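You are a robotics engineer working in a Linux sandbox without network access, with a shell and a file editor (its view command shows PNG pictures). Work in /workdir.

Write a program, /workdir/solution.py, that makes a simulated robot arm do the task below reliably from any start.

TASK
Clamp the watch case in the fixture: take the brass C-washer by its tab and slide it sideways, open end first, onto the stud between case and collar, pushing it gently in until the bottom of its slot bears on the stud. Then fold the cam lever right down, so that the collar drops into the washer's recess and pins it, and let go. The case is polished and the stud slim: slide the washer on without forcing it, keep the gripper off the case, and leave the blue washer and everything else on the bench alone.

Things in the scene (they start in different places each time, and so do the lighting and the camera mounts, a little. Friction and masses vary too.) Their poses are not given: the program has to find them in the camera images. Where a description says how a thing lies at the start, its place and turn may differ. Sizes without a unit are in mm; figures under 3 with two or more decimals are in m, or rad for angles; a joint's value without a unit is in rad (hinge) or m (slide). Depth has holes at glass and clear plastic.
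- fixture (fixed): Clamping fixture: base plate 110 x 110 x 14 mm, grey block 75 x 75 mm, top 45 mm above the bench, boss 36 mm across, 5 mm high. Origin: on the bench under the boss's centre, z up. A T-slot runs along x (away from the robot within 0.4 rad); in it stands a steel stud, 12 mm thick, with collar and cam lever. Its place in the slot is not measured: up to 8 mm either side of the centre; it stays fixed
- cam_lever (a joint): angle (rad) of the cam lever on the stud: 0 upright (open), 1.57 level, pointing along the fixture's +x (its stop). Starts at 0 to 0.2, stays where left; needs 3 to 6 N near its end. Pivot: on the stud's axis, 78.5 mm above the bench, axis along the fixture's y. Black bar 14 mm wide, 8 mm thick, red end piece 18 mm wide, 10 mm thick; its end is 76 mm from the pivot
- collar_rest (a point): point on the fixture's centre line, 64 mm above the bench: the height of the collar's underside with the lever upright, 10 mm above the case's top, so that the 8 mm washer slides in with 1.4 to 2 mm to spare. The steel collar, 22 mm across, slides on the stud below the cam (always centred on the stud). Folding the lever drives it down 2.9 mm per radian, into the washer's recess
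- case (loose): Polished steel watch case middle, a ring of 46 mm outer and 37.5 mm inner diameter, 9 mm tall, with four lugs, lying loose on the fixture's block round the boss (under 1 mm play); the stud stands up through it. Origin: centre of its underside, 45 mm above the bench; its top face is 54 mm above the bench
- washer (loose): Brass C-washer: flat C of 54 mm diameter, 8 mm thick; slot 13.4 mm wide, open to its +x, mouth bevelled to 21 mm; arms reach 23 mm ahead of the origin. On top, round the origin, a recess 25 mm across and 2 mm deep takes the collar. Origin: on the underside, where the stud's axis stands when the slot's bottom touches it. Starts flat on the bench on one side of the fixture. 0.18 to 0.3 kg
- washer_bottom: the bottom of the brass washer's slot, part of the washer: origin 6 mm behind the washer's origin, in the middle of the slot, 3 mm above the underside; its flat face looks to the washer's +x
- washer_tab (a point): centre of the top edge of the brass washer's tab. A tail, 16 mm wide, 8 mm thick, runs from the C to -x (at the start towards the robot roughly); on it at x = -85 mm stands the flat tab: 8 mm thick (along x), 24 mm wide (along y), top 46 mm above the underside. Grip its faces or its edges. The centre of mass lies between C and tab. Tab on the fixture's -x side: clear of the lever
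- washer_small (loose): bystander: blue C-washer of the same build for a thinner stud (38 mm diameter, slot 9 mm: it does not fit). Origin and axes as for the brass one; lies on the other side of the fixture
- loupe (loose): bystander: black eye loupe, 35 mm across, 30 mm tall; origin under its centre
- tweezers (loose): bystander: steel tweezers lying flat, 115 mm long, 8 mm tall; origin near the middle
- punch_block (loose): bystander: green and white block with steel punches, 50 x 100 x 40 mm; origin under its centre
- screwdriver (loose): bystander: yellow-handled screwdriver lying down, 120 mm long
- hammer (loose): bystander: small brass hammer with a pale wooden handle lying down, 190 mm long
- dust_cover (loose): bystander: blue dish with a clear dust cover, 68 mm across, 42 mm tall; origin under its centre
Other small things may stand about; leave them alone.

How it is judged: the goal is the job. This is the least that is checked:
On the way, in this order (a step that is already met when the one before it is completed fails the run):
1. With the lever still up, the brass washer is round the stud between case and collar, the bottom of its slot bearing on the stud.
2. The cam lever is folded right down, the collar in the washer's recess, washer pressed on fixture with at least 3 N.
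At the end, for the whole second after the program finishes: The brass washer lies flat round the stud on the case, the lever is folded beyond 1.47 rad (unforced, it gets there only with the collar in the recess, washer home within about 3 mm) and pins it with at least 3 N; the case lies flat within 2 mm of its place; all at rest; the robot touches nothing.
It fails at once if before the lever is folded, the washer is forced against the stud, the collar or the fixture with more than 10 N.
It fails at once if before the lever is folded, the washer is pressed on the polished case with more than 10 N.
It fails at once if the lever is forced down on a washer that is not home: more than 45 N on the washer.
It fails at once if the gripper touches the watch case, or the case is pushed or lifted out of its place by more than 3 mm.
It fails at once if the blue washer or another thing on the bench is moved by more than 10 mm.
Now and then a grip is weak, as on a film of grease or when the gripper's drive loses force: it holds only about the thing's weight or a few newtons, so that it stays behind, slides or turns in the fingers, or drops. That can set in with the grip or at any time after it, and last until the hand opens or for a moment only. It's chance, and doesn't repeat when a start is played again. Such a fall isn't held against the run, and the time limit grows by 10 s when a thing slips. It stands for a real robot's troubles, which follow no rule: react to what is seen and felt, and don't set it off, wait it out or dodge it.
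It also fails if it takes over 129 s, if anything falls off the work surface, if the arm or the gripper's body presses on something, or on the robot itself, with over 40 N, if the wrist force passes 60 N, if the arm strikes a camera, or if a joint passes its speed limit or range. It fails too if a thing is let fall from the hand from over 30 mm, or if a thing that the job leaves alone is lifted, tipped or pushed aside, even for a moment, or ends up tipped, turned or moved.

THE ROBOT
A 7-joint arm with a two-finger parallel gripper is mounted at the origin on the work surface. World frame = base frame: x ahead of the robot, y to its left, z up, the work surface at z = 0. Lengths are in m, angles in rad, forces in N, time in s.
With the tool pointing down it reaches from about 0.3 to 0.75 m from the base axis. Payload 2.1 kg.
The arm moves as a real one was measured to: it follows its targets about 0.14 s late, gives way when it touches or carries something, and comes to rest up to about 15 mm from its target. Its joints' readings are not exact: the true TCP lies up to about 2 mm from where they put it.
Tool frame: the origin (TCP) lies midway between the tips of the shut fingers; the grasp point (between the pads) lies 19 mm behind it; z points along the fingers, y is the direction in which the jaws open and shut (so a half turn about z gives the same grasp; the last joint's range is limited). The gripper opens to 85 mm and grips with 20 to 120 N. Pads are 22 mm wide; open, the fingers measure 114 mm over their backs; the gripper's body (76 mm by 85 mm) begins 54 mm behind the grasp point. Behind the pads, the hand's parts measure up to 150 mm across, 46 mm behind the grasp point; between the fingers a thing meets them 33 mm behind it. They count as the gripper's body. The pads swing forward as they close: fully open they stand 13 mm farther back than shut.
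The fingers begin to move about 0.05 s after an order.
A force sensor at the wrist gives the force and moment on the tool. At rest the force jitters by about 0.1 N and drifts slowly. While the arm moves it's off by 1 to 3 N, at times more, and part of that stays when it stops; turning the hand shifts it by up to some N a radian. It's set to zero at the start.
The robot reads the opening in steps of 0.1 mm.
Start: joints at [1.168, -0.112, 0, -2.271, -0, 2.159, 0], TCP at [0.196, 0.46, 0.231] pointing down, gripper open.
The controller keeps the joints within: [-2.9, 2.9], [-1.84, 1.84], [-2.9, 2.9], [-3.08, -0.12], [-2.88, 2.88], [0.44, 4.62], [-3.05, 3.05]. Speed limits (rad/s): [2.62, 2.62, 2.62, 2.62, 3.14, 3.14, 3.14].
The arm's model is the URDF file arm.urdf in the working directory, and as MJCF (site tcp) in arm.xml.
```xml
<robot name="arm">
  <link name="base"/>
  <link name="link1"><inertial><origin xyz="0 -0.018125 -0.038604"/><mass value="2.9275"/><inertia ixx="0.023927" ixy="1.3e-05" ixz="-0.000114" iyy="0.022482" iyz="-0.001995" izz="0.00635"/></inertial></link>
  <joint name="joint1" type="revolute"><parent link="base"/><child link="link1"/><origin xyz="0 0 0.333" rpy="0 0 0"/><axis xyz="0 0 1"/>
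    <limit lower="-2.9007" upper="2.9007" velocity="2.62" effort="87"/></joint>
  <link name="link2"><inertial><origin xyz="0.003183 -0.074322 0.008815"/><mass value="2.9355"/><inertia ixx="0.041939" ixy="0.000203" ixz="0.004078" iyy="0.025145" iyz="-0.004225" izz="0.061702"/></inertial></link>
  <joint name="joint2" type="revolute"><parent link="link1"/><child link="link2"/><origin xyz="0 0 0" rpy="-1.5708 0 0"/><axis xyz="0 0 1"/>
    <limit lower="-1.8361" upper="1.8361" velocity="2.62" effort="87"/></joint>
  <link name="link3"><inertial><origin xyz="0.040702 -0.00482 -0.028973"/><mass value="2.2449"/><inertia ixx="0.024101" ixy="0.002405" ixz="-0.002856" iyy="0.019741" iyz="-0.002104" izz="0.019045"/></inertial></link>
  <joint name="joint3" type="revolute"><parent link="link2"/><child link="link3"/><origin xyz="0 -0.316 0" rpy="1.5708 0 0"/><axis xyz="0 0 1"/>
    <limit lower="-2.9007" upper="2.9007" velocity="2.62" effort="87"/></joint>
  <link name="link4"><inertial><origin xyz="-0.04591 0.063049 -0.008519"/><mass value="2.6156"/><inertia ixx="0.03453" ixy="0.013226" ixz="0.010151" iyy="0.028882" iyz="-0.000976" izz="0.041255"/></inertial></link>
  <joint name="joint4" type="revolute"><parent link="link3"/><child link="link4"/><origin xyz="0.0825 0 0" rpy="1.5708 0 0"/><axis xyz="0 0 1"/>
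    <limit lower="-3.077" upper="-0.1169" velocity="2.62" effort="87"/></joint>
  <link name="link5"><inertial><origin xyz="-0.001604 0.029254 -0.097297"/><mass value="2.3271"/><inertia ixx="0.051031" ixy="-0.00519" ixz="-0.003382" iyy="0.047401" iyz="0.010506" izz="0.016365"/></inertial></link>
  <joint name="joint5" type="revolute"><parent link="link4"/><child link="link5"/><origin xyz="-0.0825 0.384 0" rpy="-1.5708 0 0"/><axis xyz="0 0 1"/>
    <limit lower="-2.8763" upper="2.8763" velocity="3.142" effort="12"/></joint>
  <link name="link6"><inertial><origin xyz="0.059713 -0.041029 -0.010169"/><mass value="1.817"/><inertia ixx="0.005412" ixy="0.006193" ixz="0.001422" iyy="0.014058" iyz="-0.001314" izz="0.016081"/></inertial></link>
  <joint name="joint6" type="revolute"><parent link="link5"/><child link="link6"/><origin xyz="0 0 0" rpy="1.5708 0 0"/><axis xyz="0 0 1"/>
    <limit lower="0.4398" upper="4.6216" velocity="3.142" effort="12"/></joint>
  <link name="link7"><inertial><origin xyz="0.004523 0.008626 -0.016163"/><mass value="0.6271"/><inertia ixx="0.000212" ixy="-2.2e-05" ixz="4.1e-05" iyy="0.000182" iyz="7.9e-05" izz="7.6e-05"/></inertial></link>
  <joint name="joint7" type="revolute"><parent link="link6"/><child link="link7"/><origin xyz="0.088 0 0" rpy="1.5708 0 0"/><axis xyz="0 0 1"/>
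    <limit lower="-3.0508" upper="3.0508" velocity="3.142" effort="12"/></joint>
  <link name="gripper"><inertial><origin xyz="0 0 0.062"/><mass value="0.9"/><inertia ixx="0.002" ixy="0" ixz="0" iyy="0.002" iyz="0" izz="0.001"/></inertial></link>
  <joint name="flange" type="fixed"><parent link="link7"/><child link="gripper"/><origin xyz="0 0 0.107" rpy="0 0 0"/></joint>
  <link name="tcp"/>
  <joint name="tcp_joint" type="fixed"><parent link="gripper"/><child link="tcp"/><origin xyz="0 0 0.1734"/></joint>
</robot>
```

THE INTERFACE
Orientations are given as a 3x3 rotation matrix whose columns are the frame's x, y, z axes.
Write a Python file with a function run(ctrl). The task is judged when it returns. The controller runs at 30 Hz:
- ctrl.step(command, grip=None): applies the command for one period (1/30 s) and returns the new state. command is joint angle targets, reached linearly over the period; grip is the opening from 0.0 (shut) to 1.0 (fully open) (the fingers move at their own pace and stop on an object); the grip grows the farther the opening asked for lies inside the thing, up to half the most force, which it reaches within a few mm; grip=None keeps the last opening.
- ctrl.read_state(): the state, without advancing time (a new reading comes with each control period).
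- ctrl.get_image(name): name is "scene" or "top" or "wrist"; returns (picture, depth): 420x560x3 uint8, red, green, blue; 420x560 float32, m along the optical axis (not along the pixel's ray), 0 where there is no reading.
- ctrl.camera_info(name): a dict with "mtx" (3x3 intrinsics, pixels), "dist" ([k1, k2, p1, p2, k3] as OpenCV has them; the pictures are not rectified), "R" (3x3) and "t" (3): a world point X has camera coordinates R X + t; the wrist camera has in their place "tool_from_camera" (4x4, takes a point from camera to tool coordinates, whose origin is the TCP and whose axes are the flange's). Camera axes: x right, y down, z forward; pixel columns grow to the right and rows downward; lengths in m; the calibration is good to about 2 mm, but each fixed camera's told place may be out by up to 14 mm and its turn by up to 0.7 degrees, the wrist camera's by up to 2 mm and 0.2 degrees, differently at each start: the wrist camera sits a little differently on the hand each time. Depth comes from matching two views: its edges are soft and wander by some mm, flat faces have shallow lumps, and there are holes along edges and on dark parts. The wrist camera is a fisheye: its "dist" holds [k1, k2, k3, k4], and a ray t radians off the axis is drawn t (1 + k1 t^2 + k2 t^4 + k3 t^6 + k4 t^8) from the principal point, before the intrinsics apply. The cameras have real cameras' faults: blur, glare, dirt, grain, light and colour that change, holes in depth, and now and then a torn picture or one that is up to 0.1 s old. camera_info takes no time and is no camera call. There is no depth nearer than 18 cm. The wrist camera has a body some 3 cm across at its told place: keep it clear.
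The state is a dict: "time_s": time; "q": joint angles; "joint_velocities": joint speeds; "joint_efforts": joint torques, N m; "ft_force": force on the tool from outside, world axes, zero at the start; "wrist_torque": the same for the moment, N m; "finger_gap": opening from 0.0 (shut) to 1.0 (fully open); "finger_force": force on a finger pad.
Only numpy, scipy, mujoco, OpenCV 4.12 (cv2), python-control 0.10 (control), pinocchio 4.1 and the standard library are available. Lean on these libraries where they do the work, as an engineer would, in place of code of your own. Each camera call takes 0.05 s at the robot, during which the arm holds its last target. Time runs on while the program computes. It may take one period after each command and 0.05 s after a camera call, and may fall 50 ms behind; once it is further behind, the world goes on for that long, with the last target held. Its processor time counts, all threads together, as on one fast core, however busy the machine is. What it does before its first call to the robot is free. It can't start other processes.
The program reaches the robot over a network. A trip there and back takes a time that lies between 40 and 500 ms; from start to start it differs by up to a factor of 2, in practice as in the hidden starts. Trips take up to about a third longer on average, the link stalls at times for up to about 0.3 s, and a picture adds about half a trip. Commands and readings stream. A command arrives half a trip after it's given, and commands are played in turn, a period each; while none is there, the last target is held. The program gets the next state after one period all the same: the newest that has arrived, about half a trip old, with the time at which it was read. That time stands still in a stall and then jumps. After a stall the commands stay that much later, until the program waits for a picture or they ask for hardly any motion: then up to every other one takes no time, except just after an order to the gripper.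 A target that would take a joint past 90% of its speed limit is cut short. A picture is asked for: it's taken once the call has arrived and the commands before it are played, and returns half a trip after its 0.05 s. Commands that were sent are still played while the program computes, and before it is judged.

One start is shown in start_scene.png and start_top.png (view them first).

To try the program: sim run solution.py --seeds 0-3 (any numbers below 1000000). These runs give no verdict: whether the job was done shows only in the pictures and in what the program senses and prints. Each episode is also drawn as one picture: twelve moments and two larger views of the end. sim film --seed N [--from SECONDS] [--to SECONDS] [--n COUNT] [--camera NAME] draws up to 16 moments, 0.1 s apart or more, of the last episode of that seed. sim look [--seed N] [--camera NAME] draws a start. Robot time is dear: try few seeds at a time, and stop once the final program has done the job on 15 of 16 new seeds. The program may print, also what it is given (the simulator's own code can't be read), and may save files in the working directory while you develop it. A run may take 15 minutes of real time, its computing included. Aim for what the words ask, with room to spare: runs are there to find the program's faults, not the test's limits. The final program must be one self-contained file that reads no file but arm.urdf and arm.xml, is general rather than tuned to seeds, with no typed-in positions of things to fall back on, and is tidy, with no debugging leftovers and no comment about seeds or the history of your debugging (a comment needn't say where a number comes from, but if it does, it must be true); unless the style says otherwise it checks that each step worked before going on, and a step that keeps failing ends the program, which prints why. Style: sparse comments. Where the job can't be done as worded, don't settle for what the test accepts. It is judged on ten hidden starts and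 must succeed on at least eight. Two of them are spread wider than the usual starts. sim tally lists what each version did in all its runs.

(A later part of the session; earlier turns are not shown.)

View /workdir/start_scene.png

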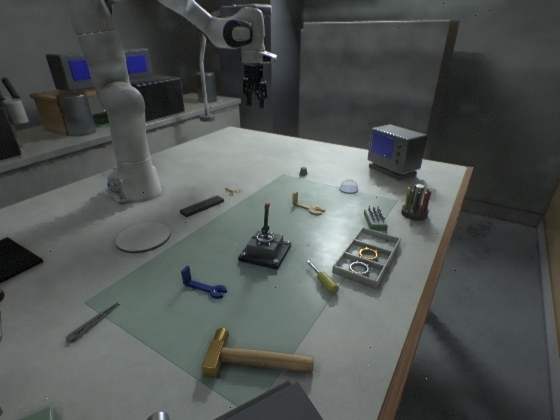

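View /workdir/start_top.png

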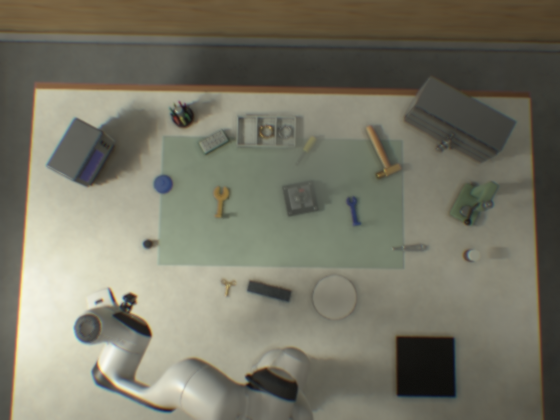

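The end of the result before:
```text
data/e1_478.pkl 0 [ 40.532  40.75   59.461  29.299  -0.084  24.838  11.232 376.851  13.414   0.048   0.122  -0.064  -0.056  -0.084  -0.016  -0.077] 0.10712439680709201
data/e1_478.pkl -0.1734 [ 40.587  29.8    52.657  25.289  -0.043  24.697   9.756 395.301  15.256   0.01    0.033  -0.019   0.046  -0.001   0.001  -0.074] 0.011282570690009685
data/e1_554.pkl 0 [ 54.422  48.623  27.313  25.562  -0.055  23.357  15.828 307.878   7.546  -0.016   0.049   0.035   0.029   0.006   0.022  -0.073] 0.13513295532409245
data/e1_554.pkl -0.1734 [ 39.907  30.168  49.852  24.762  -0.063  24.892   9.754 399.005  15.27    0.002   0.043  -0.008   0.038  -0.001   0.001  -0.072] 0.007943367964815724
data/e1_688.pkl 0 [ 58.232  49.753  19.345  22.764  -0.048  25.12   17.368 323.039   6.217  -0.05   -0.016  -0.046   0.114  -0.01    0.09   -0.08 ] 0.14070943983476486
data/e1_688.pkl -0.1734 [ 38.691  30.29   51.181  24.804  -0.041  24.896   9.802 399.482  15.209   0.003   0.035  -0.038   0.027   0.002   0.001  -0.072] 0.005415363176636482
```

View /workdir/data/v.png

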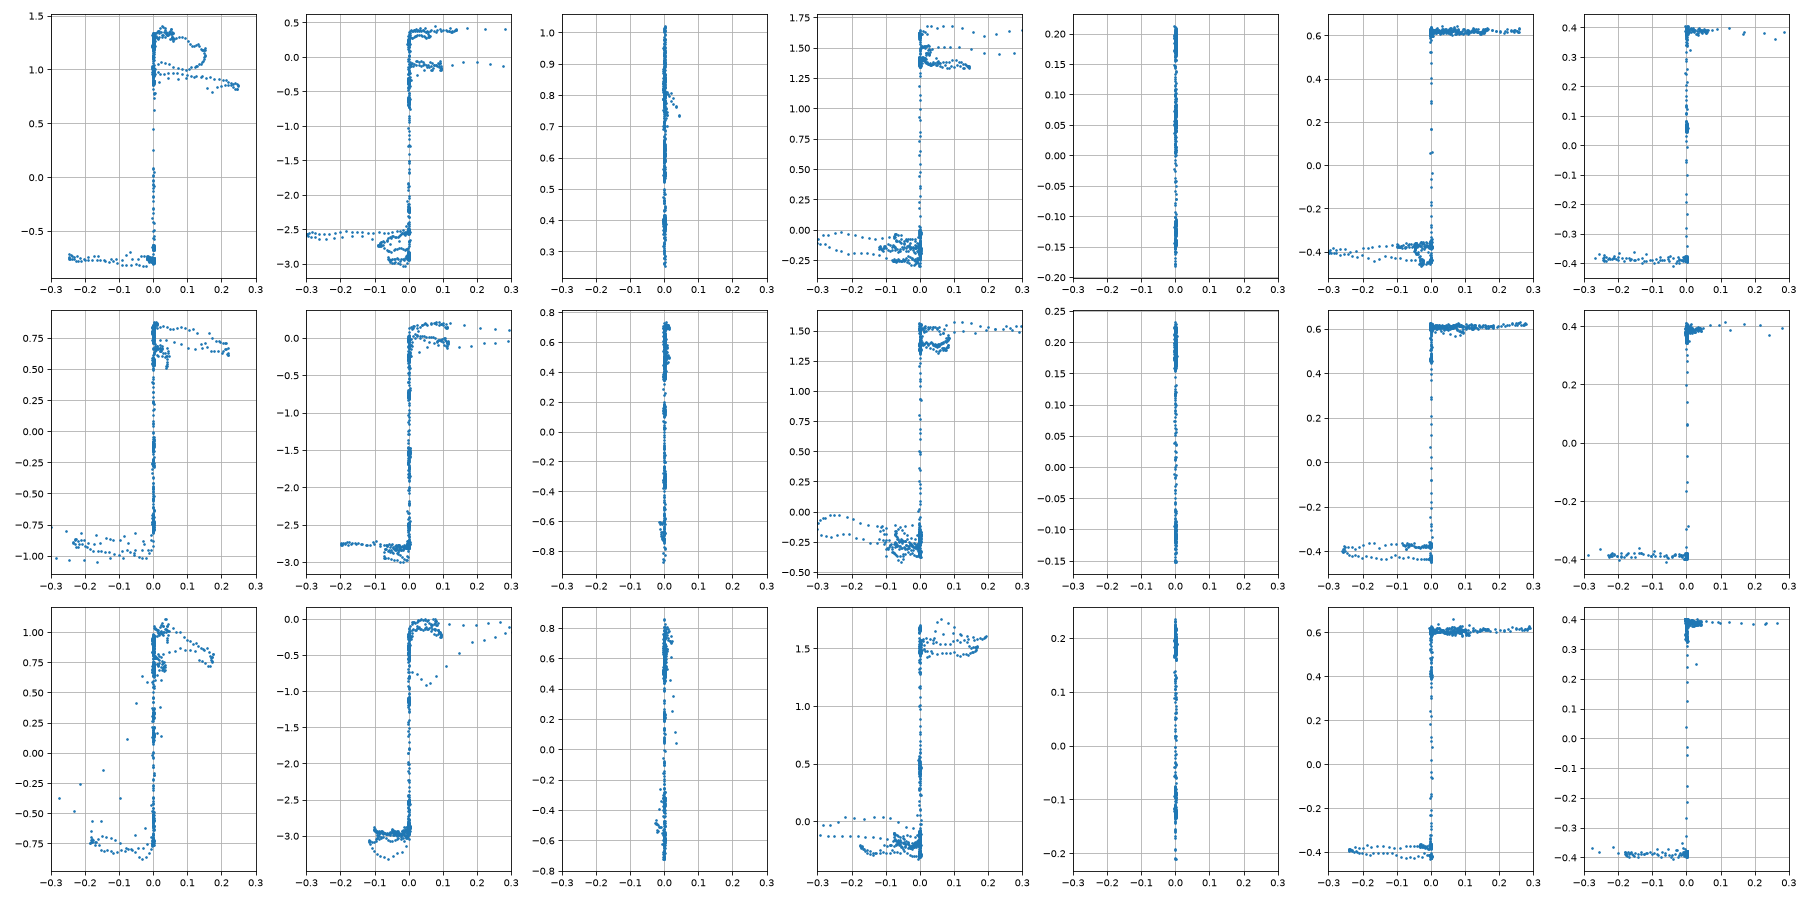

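```bash
cd /workdir; cat > dev/v2.py <<'E'
import pickle,numpy as np,cv2
P=lambda n,i:pickle.load(open('data/e1_%d.pkl'%n,'rb'))['shots'][i]['im']
z=lambda im,x,y,w=140:cv2.resize(im[y:y+w,x:x+w],(560,560),interpolation=cv2.INTER_CUBIC)
a=[z(P(554,1),330,120,200),z(P(478,1),310,120,200),z(P(478,3),290,0,240),z(P(554,6),170,80,220),z(P(478,6),160,80,220),z(P(688,6),155,80,220)]
cv2.imwrite('data/v.png',np.vstack([np.hstack(a[:3]),np.hstack(a[3:])])[...,::-1])
E
python dev/v2.py
```

View /workdir/data/v.png

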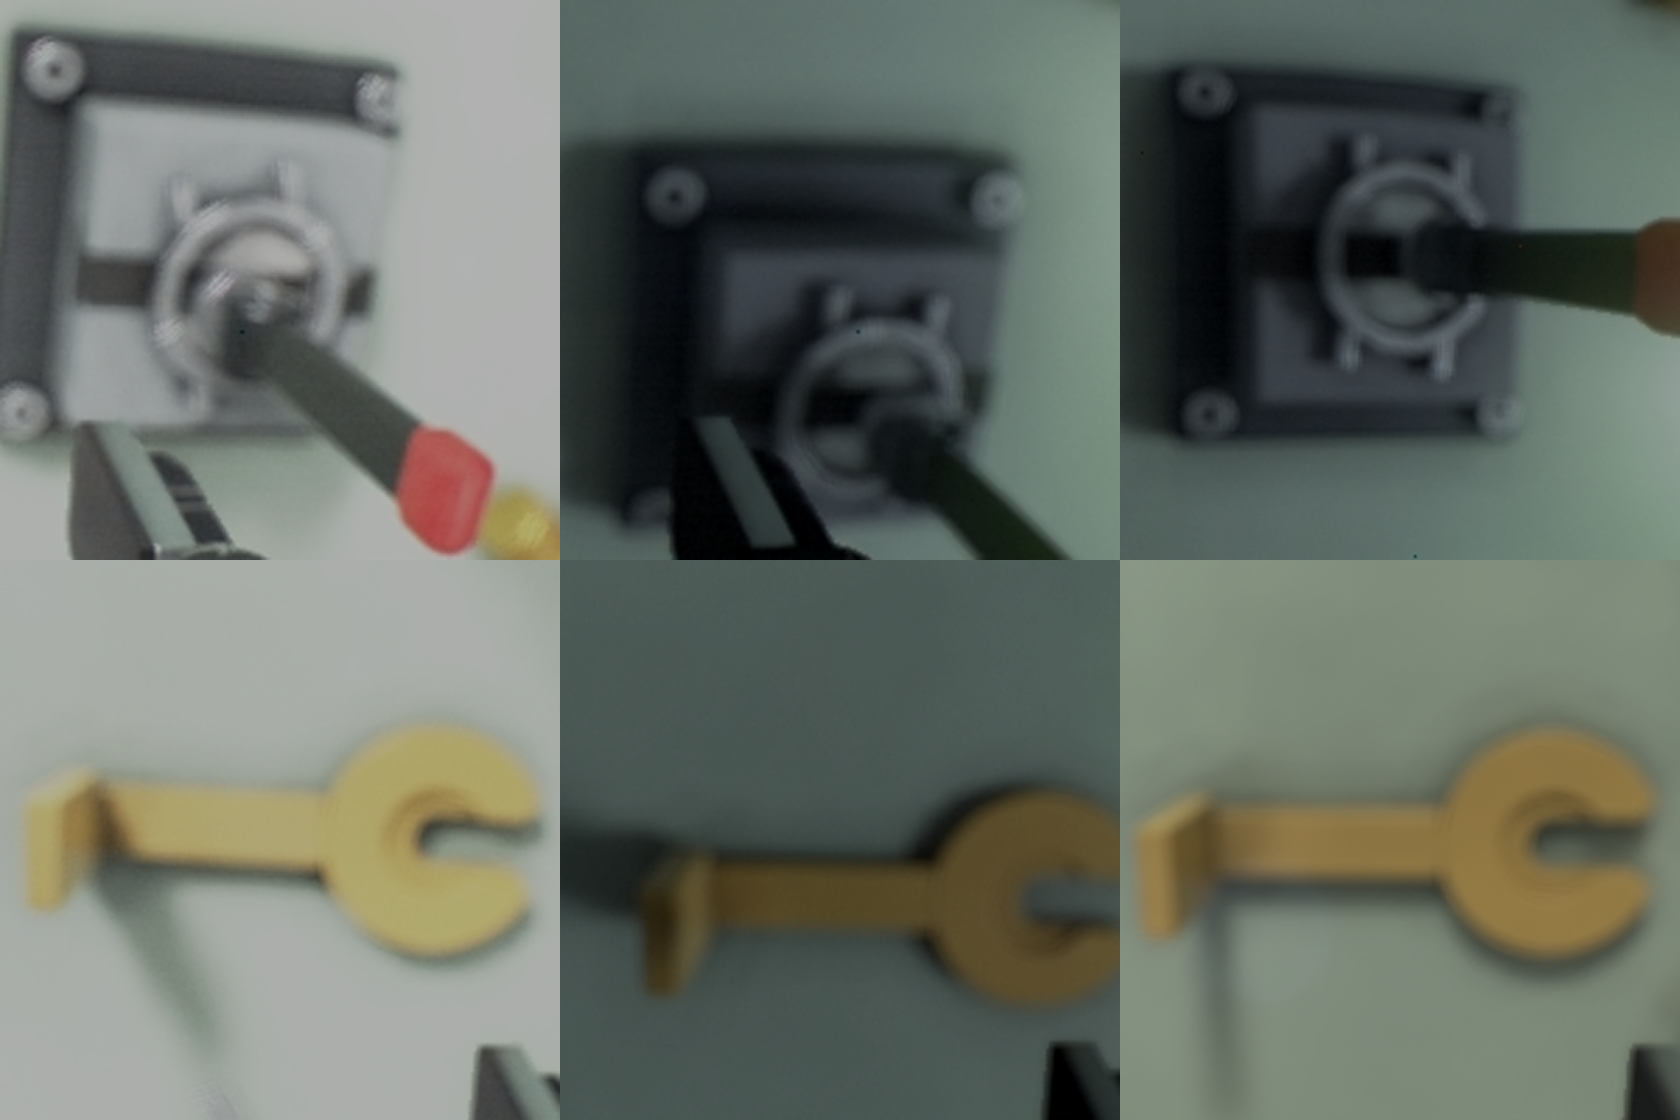

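```bash
cd /workdir; cat > dev/vis.py <<'E'
from scipy.optimize import least_squares


def pose(p=(0, 0, 0), yaw=0.0, pitch=0.0, roll=0.0):
    T = np.eye(4)
    T[:3, :3] = Rot.from_euler("ZYX", [yaw, pitch, roll]).as_matrix()
    T[:3, 3] = p
    return T


def apply(T, points):
    return np.asarray(points) @ T[:3, :3].T + T[:3, 3]


class View:
    """A wrist picture and the camera's pose when it was taken."""

    def __init__(self, picture, info, tool):
        self.tool, self.info = tool, info
        self.camera = tool @ info["tool_from_camera"]
        self.from_world = np.linalg.inv(self.camera)
        r, g, b = cv2.split(cv2.GaussianBlur(cv2.medianBlur(picture, 3).astype(np.float32), (0, 0), 0.8))
        grey = (r + g + b) / 3
        level = np.median(grey) + 10
        self.layers = {"light": np.sqrt(grey / level), "dark": -np.sqrt(grey / level),
                       "brass": (r - b) / level, "red": (r - g) / level}

    def project(self, points):
        local = apply(self.from_world, points)
        rays = (local[:, :2] / local[:, 2:])[None]
        return cv2.fisheye.distortPoints(rays, self.info["mtx"], self.info["dist"])[0]

    def sample(self, layer, pixels):
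        pixels = pixels.astype(np.float32)
        return cv2.remap(self.layers[layer], pixels[..., 0], pixels[..., 1], cv2.INTER_LINEAR,
                         borderMode=cv2.BORDER_REPLICATE)


def box(x0, x1, half_width, z0, z1):
    return np.array([[x0, -half_width], [x1, -half_width], [x1, half_width], [x0, half_width]]), z0, z1


def washer_prisms():
    arc = np.linspace(np.arccos(23 / 27), np.pi - np.arcsin(8 / 27), 12)
    left = np.vstack([[[-.006, .0067], [.017, .0067], [.023, .0105]],
                      .027 * np.c_[np.cos(arc), np.sin(arc)], [[-.081, .008]]])
    return [(np.vstack([left, left[::-1] * [1, -1]]), 0, .008), box(-.089, -.081, .012, 0, .046)]


def outline(prisms, frame, view, spacing=.0025):
    """Points on the silhouette of upright prisms, in their own frame, with outward picture normals."""
    eye = apply(np.linalg.inv(frame), view.camera[:3, 3])
    cover = np.zeros(view.layers["light"].shape, np.uint8)
    points, outward, along = [], [], []
    for polygon, z0, z1 in prisms:
        n = len(polygon)
        low, high = np.c_[polygon, np.full(n, z0)], np.c_[polygon, np.full(n, z1)]
        sides = np.roll(low, -1, 0) - low
        normals = np.cross(sides, [0, 0, 1]) / np.linalg.norm(sides, axis=1)[:, None]
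        facing = np.sum(normals * (eye - low), 1) > 0
        px = np.int32(view.project(apply(frame, np.vstack([low, high]))).round())
        cv2.fillPoly(cover, [px[n:]], 1)
        for i in range(n):
            j = (i + 1) % n
            cv2.fillPoly(cover, [px[[i, j, n + j, n + i]]], 1)
            lines = [((low if facing[i] else high)[i], sides[i], normals[i])]
            if facing[i] != facing[j] and z1 - z0 > .012:
                lines.append((low[j], high[j] - low[j], normals[i] + normals[j]))
            for start, side, normal in lines:
                count = max(1, round(np.linalg.norm(side) / spacing))
                points.append(start + np.outer((np.arange(count) + .5) / count, side))
                along.append(np.tile(side / np.linalg.norm(side), (count, 1)))
                outward.append(np.tile(normal, (count, 1)))
    points, along, outward = map(np.vstack, (points, along, outward))
    px, ahead, out = np.split(view.project(apply(frame, np.vstack(
        [points, points + 1e-4 * along, points + 1e-4 * outward]))), 3)
    normals = (ahead - px)[:, ::-1] * [1, -1]
    normals *= (np.sign(np.sum(normals * (out - px), 1)) / np.linalg.norm(normals, axis=1))[:, None]
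    u, v = np.int32((px + 3 * normals).round()).T
    keep = (u > 4) & (v > 4) & (u < cover.shape[1] - 5) & (v < cover.shape[0] - 5)
    keep[keep] = cover[v[keep], u[keep]] == 0
    return points[keep], px[keep], normals[keep]


def fit(model, x0, sigma, views, reaches=(8, 4, 3, 3), search=0):
    """Fit a model's outlines to picture edges. Returns its parameters and each part's share of matched edge."""
    x = np.array(x0, float)
    x0, sigma = x.copy(), np.array(sigma, float)
    for reach in ((0,) if search else ()) + tuple(reaches):
        matches = []
        for view in views:
            parts = [(k, layer, *outline(prisms, frame, view))
                     for k, (prisms, layer, frame) in enumerate(zip(model.prisms, model.layers, model.frames(x)))]
            parts = [p for p in parts if len(p[2])]
            if reach == 0:
                shift = best_shift(view, parts, search)
                matches += [(view, k, pts, px + shift, nrm, np.ones(len(pts))) for k, _, pts, px, nrm in parts]
            else:
                matches += [(view, k, pts, *find_edges(view, layer, px, nrm, reach)) for k, layer, pts, px, nrm in parts]

        def misses(x):
            frames = model.frames(x)
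            return [np.sum((view.project(apply(frames[k], pts)) - px) * nrm, 1) for view, k, pts, px, nrm, _ in matches]

        if not matches:
            return x, np.zeros(len(model.prisms))
        weights = np.concatenate([m[-1] for m in matches])
        for _ in range(2):
            robust = np.sqrt(weights / (1 + (np.concatenate(misses(x)) / (reach / 4 or 50)) ** 2))
            x = x0 + sigma * least_squares(
                lambda z: np.r_[robust * np.concatenate(misses(x0 + sigma * z)) / 2, z],
                (x - x0) / sigma, method="lm", max_nfev=2).x
    part = np.concatenate([np.full(len(m[2]), m[1]) for m in matches])
    good = (np.abs(np.concatenate(misses(x))) < 1.5) & (weights > .25)
    fit.matches = matches
    return x, np.array([good[part == k].sum() / max(1, (part == k).sum()) for k in range(len(model.prisms))])


def best_shift(view, parts, reach):
    shifts = np.mgrid[-reach:reach + 1:2, -reach:reach + 1:2].reshape(2, -1).T
    score = 0
    for _, layer, _, px, normals in parts:
        spots = px[None] + shifts[:, None]
        drop = view.sample(layer, spots - 3 * normals) - view.sample(layer, spots + 3 * normals)
        score = score + np.tanh(drop / .15).sum(1)
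    return shifts[np.argmax(score)]


def find_edges(view, layer, px, normals, reach):
    steps = np.arange(-reach - 2, reach + 2.1, .5)
    profile = view.sample(layer, px[:, None] + steps[:, None] * normals[:, None])
    drop = profile[:, :-6] - profile[:, 6:]
    peak = np.argmax(drop, 1)
    i = np.clip(peak, 1, drop.shape[1] - 2)
    a, b, c = (drop[np.arange(len(i)), i + k] for k in (-1, 0, 1))
    offset = steps[i + 3] + .5 * np.clip((c - a) / np.maximum(2 * (2 * b - a - c), 1e-6), -1, 1)
    weight = np.clip((b - .015) / .06, 0, 1) * (peak == i)
    return px + offset[:, None] * normals, normals, weight


class Washer:
    """Parameters: x, y, z, yaw, pitch, roll."""
    prisms, layers = [washer_prisms()], ["brass"]

    @staticmethod
    def frames(x):
        return [pose(x[:3], *x[3:])]


class Fixture:
    """Parameters: x, y, z, yaw."""
    prisms = [[box(-.055, .055, .055, 0, .014)], [box(-.0375, .0375, .0375, .045, .045)]]
    layers = ["dark", "light"]

    @staticmethod
    def frames(x):
        return [pose(x[:3], x[3])] * 2


class Lever:
    """Parameters: the stud's place in the slot, the lever's angle."""
    prisms = [[box(-.004, .004, .007, .012, .058)], [box(-.005, .005, .009, .060, .076)]]
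    layers = ["dark", "red"]

    def __init__(self, fixture):
        self.fixture = fixture

    def frames(self, x):
        return [self.fixture @ pose((x[0], 0, .0785), pitch=x[1])] * 2
E
cat > dev/draw.py <<'E'
def draw(im,view,pairs,S=3,W=190,matches=()):
    big=cv2.resize(cv2.normalize(im,None,0,255,cv2.NORM_MINMAX),None,fx=S,fy=S,interpolation=cv2.INTER_CUBIC); allp=[]
    for m in matches:
        if np.allclose(m[0].camera,view.camera):
            for p,w in zip(m[3],m[5]):
                if w>.25: cv2.circle(big,tuple(np.int32((p+.5)*S)),1,(0,255,255),-1)
    for model,x in pairs:
        for pr,fr in zip(model.prisms,model.frames(x)):
            _,px,_=outline(pr,fr,view); allp.append(px)
            for p in px: cv2.circle(big,tuple(np.int32((p+.5)*S)),1,(255,0,255),-1)
    allp=np.vstack(allp); c=(allp.min(0)+allp.max(0))/2*S if len(allp) else np.array([280,210])*S
    return cv2.getRectSubPix(big,(W*S,W*S),tuple(map(float,c)))
def sheet(ims,n,f='data/v.png'):
    ims=list(ims)
    while len(ims)%n: ims.append(ims[0]*0)
    cv2.imwrite(f,np.vstack([np.hstack(ims[i:i+n]) for i in range(0,len(ims),n)])[...,::-1])
E
cat > dev/t1.py <<'E'
for f in ['lib0','vis','draw']: exec(open('dev/%s.py'%f).read())
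import pickle,glob,time
np.set_printoptions(precision=4,suppress=True,linewidth=170)
A=[];B=[]
for f in sorted(glob.glob('data/e1_*')):
    o=pickle.load(open(f,'rb')); S=o['shots']; V=[View(s['im'],s['ci'],s['T']) for s in S]; print(f)
    fx,w=o['fx'],o['w']; t=time.time()
    x,g=fit(Fixture,[fx[1],fx[2],0,fx[3]],[.03,.03,.002,.1],V[:1],search=40); print(x,g,time.time()-t)
    for i in range(5): print(' ',i,*fit(Fixture,x,[.01,.01,.005,.1],V[i:i+1]))
    x,g=fit(Fixture,x,[.01,.01,.005,.1],V[:4]); print(x,g); m=fit.matches
    L=Lever(pose(x[:3],x[3]))
    l,g=fit(L,[0,.1],[.008,.1],V[:4],reaches=(20,10,4,3)); print('lever',l,g); m=m+fit.matches
    A+=[draw(S[i]['im'],V[i],[(Fixture,x),(L,l)],2,260,m) for i in (0,1,2,3)]
    x,g=fit(Washer,[w[1],w[2],0,w[3],0,0],[.03,.03,.002,.1,1e-4,1e-4],V[5:6],search=50); print(x,g)
    for i in range(5,10): print(' ',i,*fit(Washer,x,[.01,.01,.005,.1,1e-4,1e-4],V[i:i+1]),fit(Washer,x,[.01,.01,.005,.1,.1,.1],V[i:i+1])[0])
    x,g=fit(Washer,x,[.01,.01,.005,.1,1e-4,1e-4],V[5:8]); print(x,g)
    B+=[draw(S[i]['im'],V[i],[(Washer,x)],3,220,fit.matches) for i in (5,6)]
sheet(A,4,'data/a.png'); sheet(B[::2]+B[1::2],3,'data/b.png')
E
python dev/t1.py
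```

View /workdir/data/a.png

View /workdir/data/b.png

```text
data/e1_478.pkl
[ 0.4873  0.1047 -0.0003  0.3555] [0.6383 0.8333] 0.061444997787475586
  0 [ 0.4871  0.1042 -0.0027  0.3565] [0.5851 0.725 ]
  1 [ 0.4887  0.1047 -0.0055  0.3617] [0.516  0.3417]
  2 [ 0.489   0.1064 -0.0014  0.3629] [0.5213 0.35  ]
  3 [ 0.4883  0.1061 -0.0059  0.3636] [0.4894 0.4167]
  4 [0.4866 0.1055 0.0032 0.365 ] [0.7553 0.525 ]
[ 0.4877  0.1055 -0.002   0.3604] [0.379  0.5021]
lever [-0.0021  0.1408] [0.3889 0.2339]
[ 0.6445  0.2717 -0.0003  0.284   0.     -0.    ] [0.8198]
  5 [ 0.6446  0.2716 -0.0005  0.2834  0.     -0.    ] [0.814] [ 0.6445  0.2716 -0.0004  0.287   0.01   -0.0247]
  6 [ 0.6446  0.272  -0.0012  0.2802  0.     -0.    ] [0.7209] [ 0.6445  0.272  -0.0011  0.2824  0.0108 -0.0249]
  7 [ 0.6446  0.272  -0.0004  0.2677  0.     -0.    ] [0.6369] [0.6442 0.2721 0.0001 0.2596 0.013  0.0045]
  8 [ 0.6446  0.2718 -0.0004  0.2695  0.     -0.    ] [0.6905] [ 0.6445  0.2719 -0.0002  0.2671  0.003   0.0029]
  9 [ 0.6468  0.2708 -0.0041  0.3147  0.     -0.    ] [0.4793] [ 0.6457  0.2715 -0.0022  0.3124  0.007   0.0485]
[ 0.6447  0.2716 -0.0015  0.2783 -0.     -0.    ] [0.6908]
data/e1_554.pkl
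[ 0.5479 -0.1491 -0.0023 -0.3857] [0.7979 0.6417] 0.04644513130187988
  0 [ 0.5477 -0.1493 -0.004  -0.3861] [0.8245 0.6   ]
  1 [ 0.5502 -0.1489 -0.0065 -0.3822] [0.6223 0.2   ]
  2 [ 0.5507 -0.1483 -0.0045 -0.3825] [0.6011 0.0333]
  3 [ 0.55   -0.1464 -0.0028 -0.3798] [0.6159 0.215 ]
  4 [ 0.5527 -0.1477 -0.0065 -0.3822] [0.7553 0.25  ]
[ 0.5493 -0.1476  0.0007 -0.3807] [0.5214 0.1581]
lever [-0.0067  0.1138] [0.1111 0.2049]
[ 0.5083 -0.318   0.0006 -0.4457  0.      0.    ] [0.6023]
  5 [ 0.5081 -0.3179  0.0018 -0.4533  0.      0.    ] [0.6199] [ 0.5076 -0.3166  0.0054 -0.4619  0.0792  0.061 ]
  6 [ 0.5088 -0.3175  0.0013 -0.4546  0.      0.    ] [0.5497] [ 0.5083 -0.3163  0.0046 -0.4668  0.0807  0.0438]
  7 [ 0.5087 -0.3167  0.0017 -0.4518  0.      0.    ] [0.6059] [ 0.5076 -0.3156  0.0039 -0.4723  0.0576 -0.029 ]
  8 [ 0.5085 -0.3172  0.0017 -0.4596  0.      0.    ] [0.6059] [ 0.5079 -0.316   0.0038 -0.4725  0.0511 -0.0093]
  9 [ 0.5087 -0.3172  0.0018 -0.4576  0.      0.    ] [0.6118] [ 0.5079 -0.3158  0.0042 -0.4712  0.0505 -0.0081]
[ 0.5084 -0.3175  0.001  -0.4579  0.     -0.    ] [0.546]
data/e1_688.pkl
[ 0.672  -0.0646 -0.0022 -0.3341] [0.6649 0.525 ] 0.15033364295959473
  0 [ 0.6718 -0.0655 -0.0041 -0.3349] [0.7926 0.4667]
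  1 [ 0.6729 -0.0662 -0.0062 -0.3257] [0.6436 0.0083]
  2 [ 0.6731 -0.0657 -0.0035 -0.3235] [0.7234 0.0083]
  3 [ 0.673  -0.0627 -0.0044 -0.3219] [0.7531 0.1667]
  4 [ 0.6764 -0.0634 -0.0074 -0.3248] [0.8511 0.2333]
[ 0.6723 -0.0653 -0.003  -0.321 ] [0.6436 0.1146]
lever [-0.0045  0.1267] [0.2593 0.2941]
[ 0.6111 -0.2532 -0.0006 -0.0874  0.      0.    ] [0.8314]
  5 [ 0.6111 -0.2533 -0.0009 -0.0874 -0.      0.    ] [0.8198] [ 0.6112 -0.2533 -0.0013 -0.086  -0.0089 -0.0061]
  6 [ 0.6113 -0.2529 -0.001  -0.089  -0.     -0.    ] [0.7895] [ 0.6114 -0.2529 -0.0014 -0.0876 -0.007  -0.0039]
  7 [ 0.6113 -0.2526 -0.0008 -0.0878 -0.     -0.    ] [0.7719] [ 0.6117 -0.2529 -0.0014 -0.0794 -0.0199 -0.0186]
  8 [ 0.6111 -0.2524 -0.     -0.0877 -0.      0.    ] [0.7895] [ 0.6112 -0.2523  0.0001 -0.0783 -0.0278  0.0189]
  9 [ 0.6113 -0.2525 -0.0003 -0.0874  0.     -0.    ] [0.7661] [ 0.6112 -0.2525 -0.0002 -0.089   0.0045 -0.001 ]
[ 0.6112 -0.253  -0.0014 -0.0889 -0.     -0.    ] [0.7918]
```

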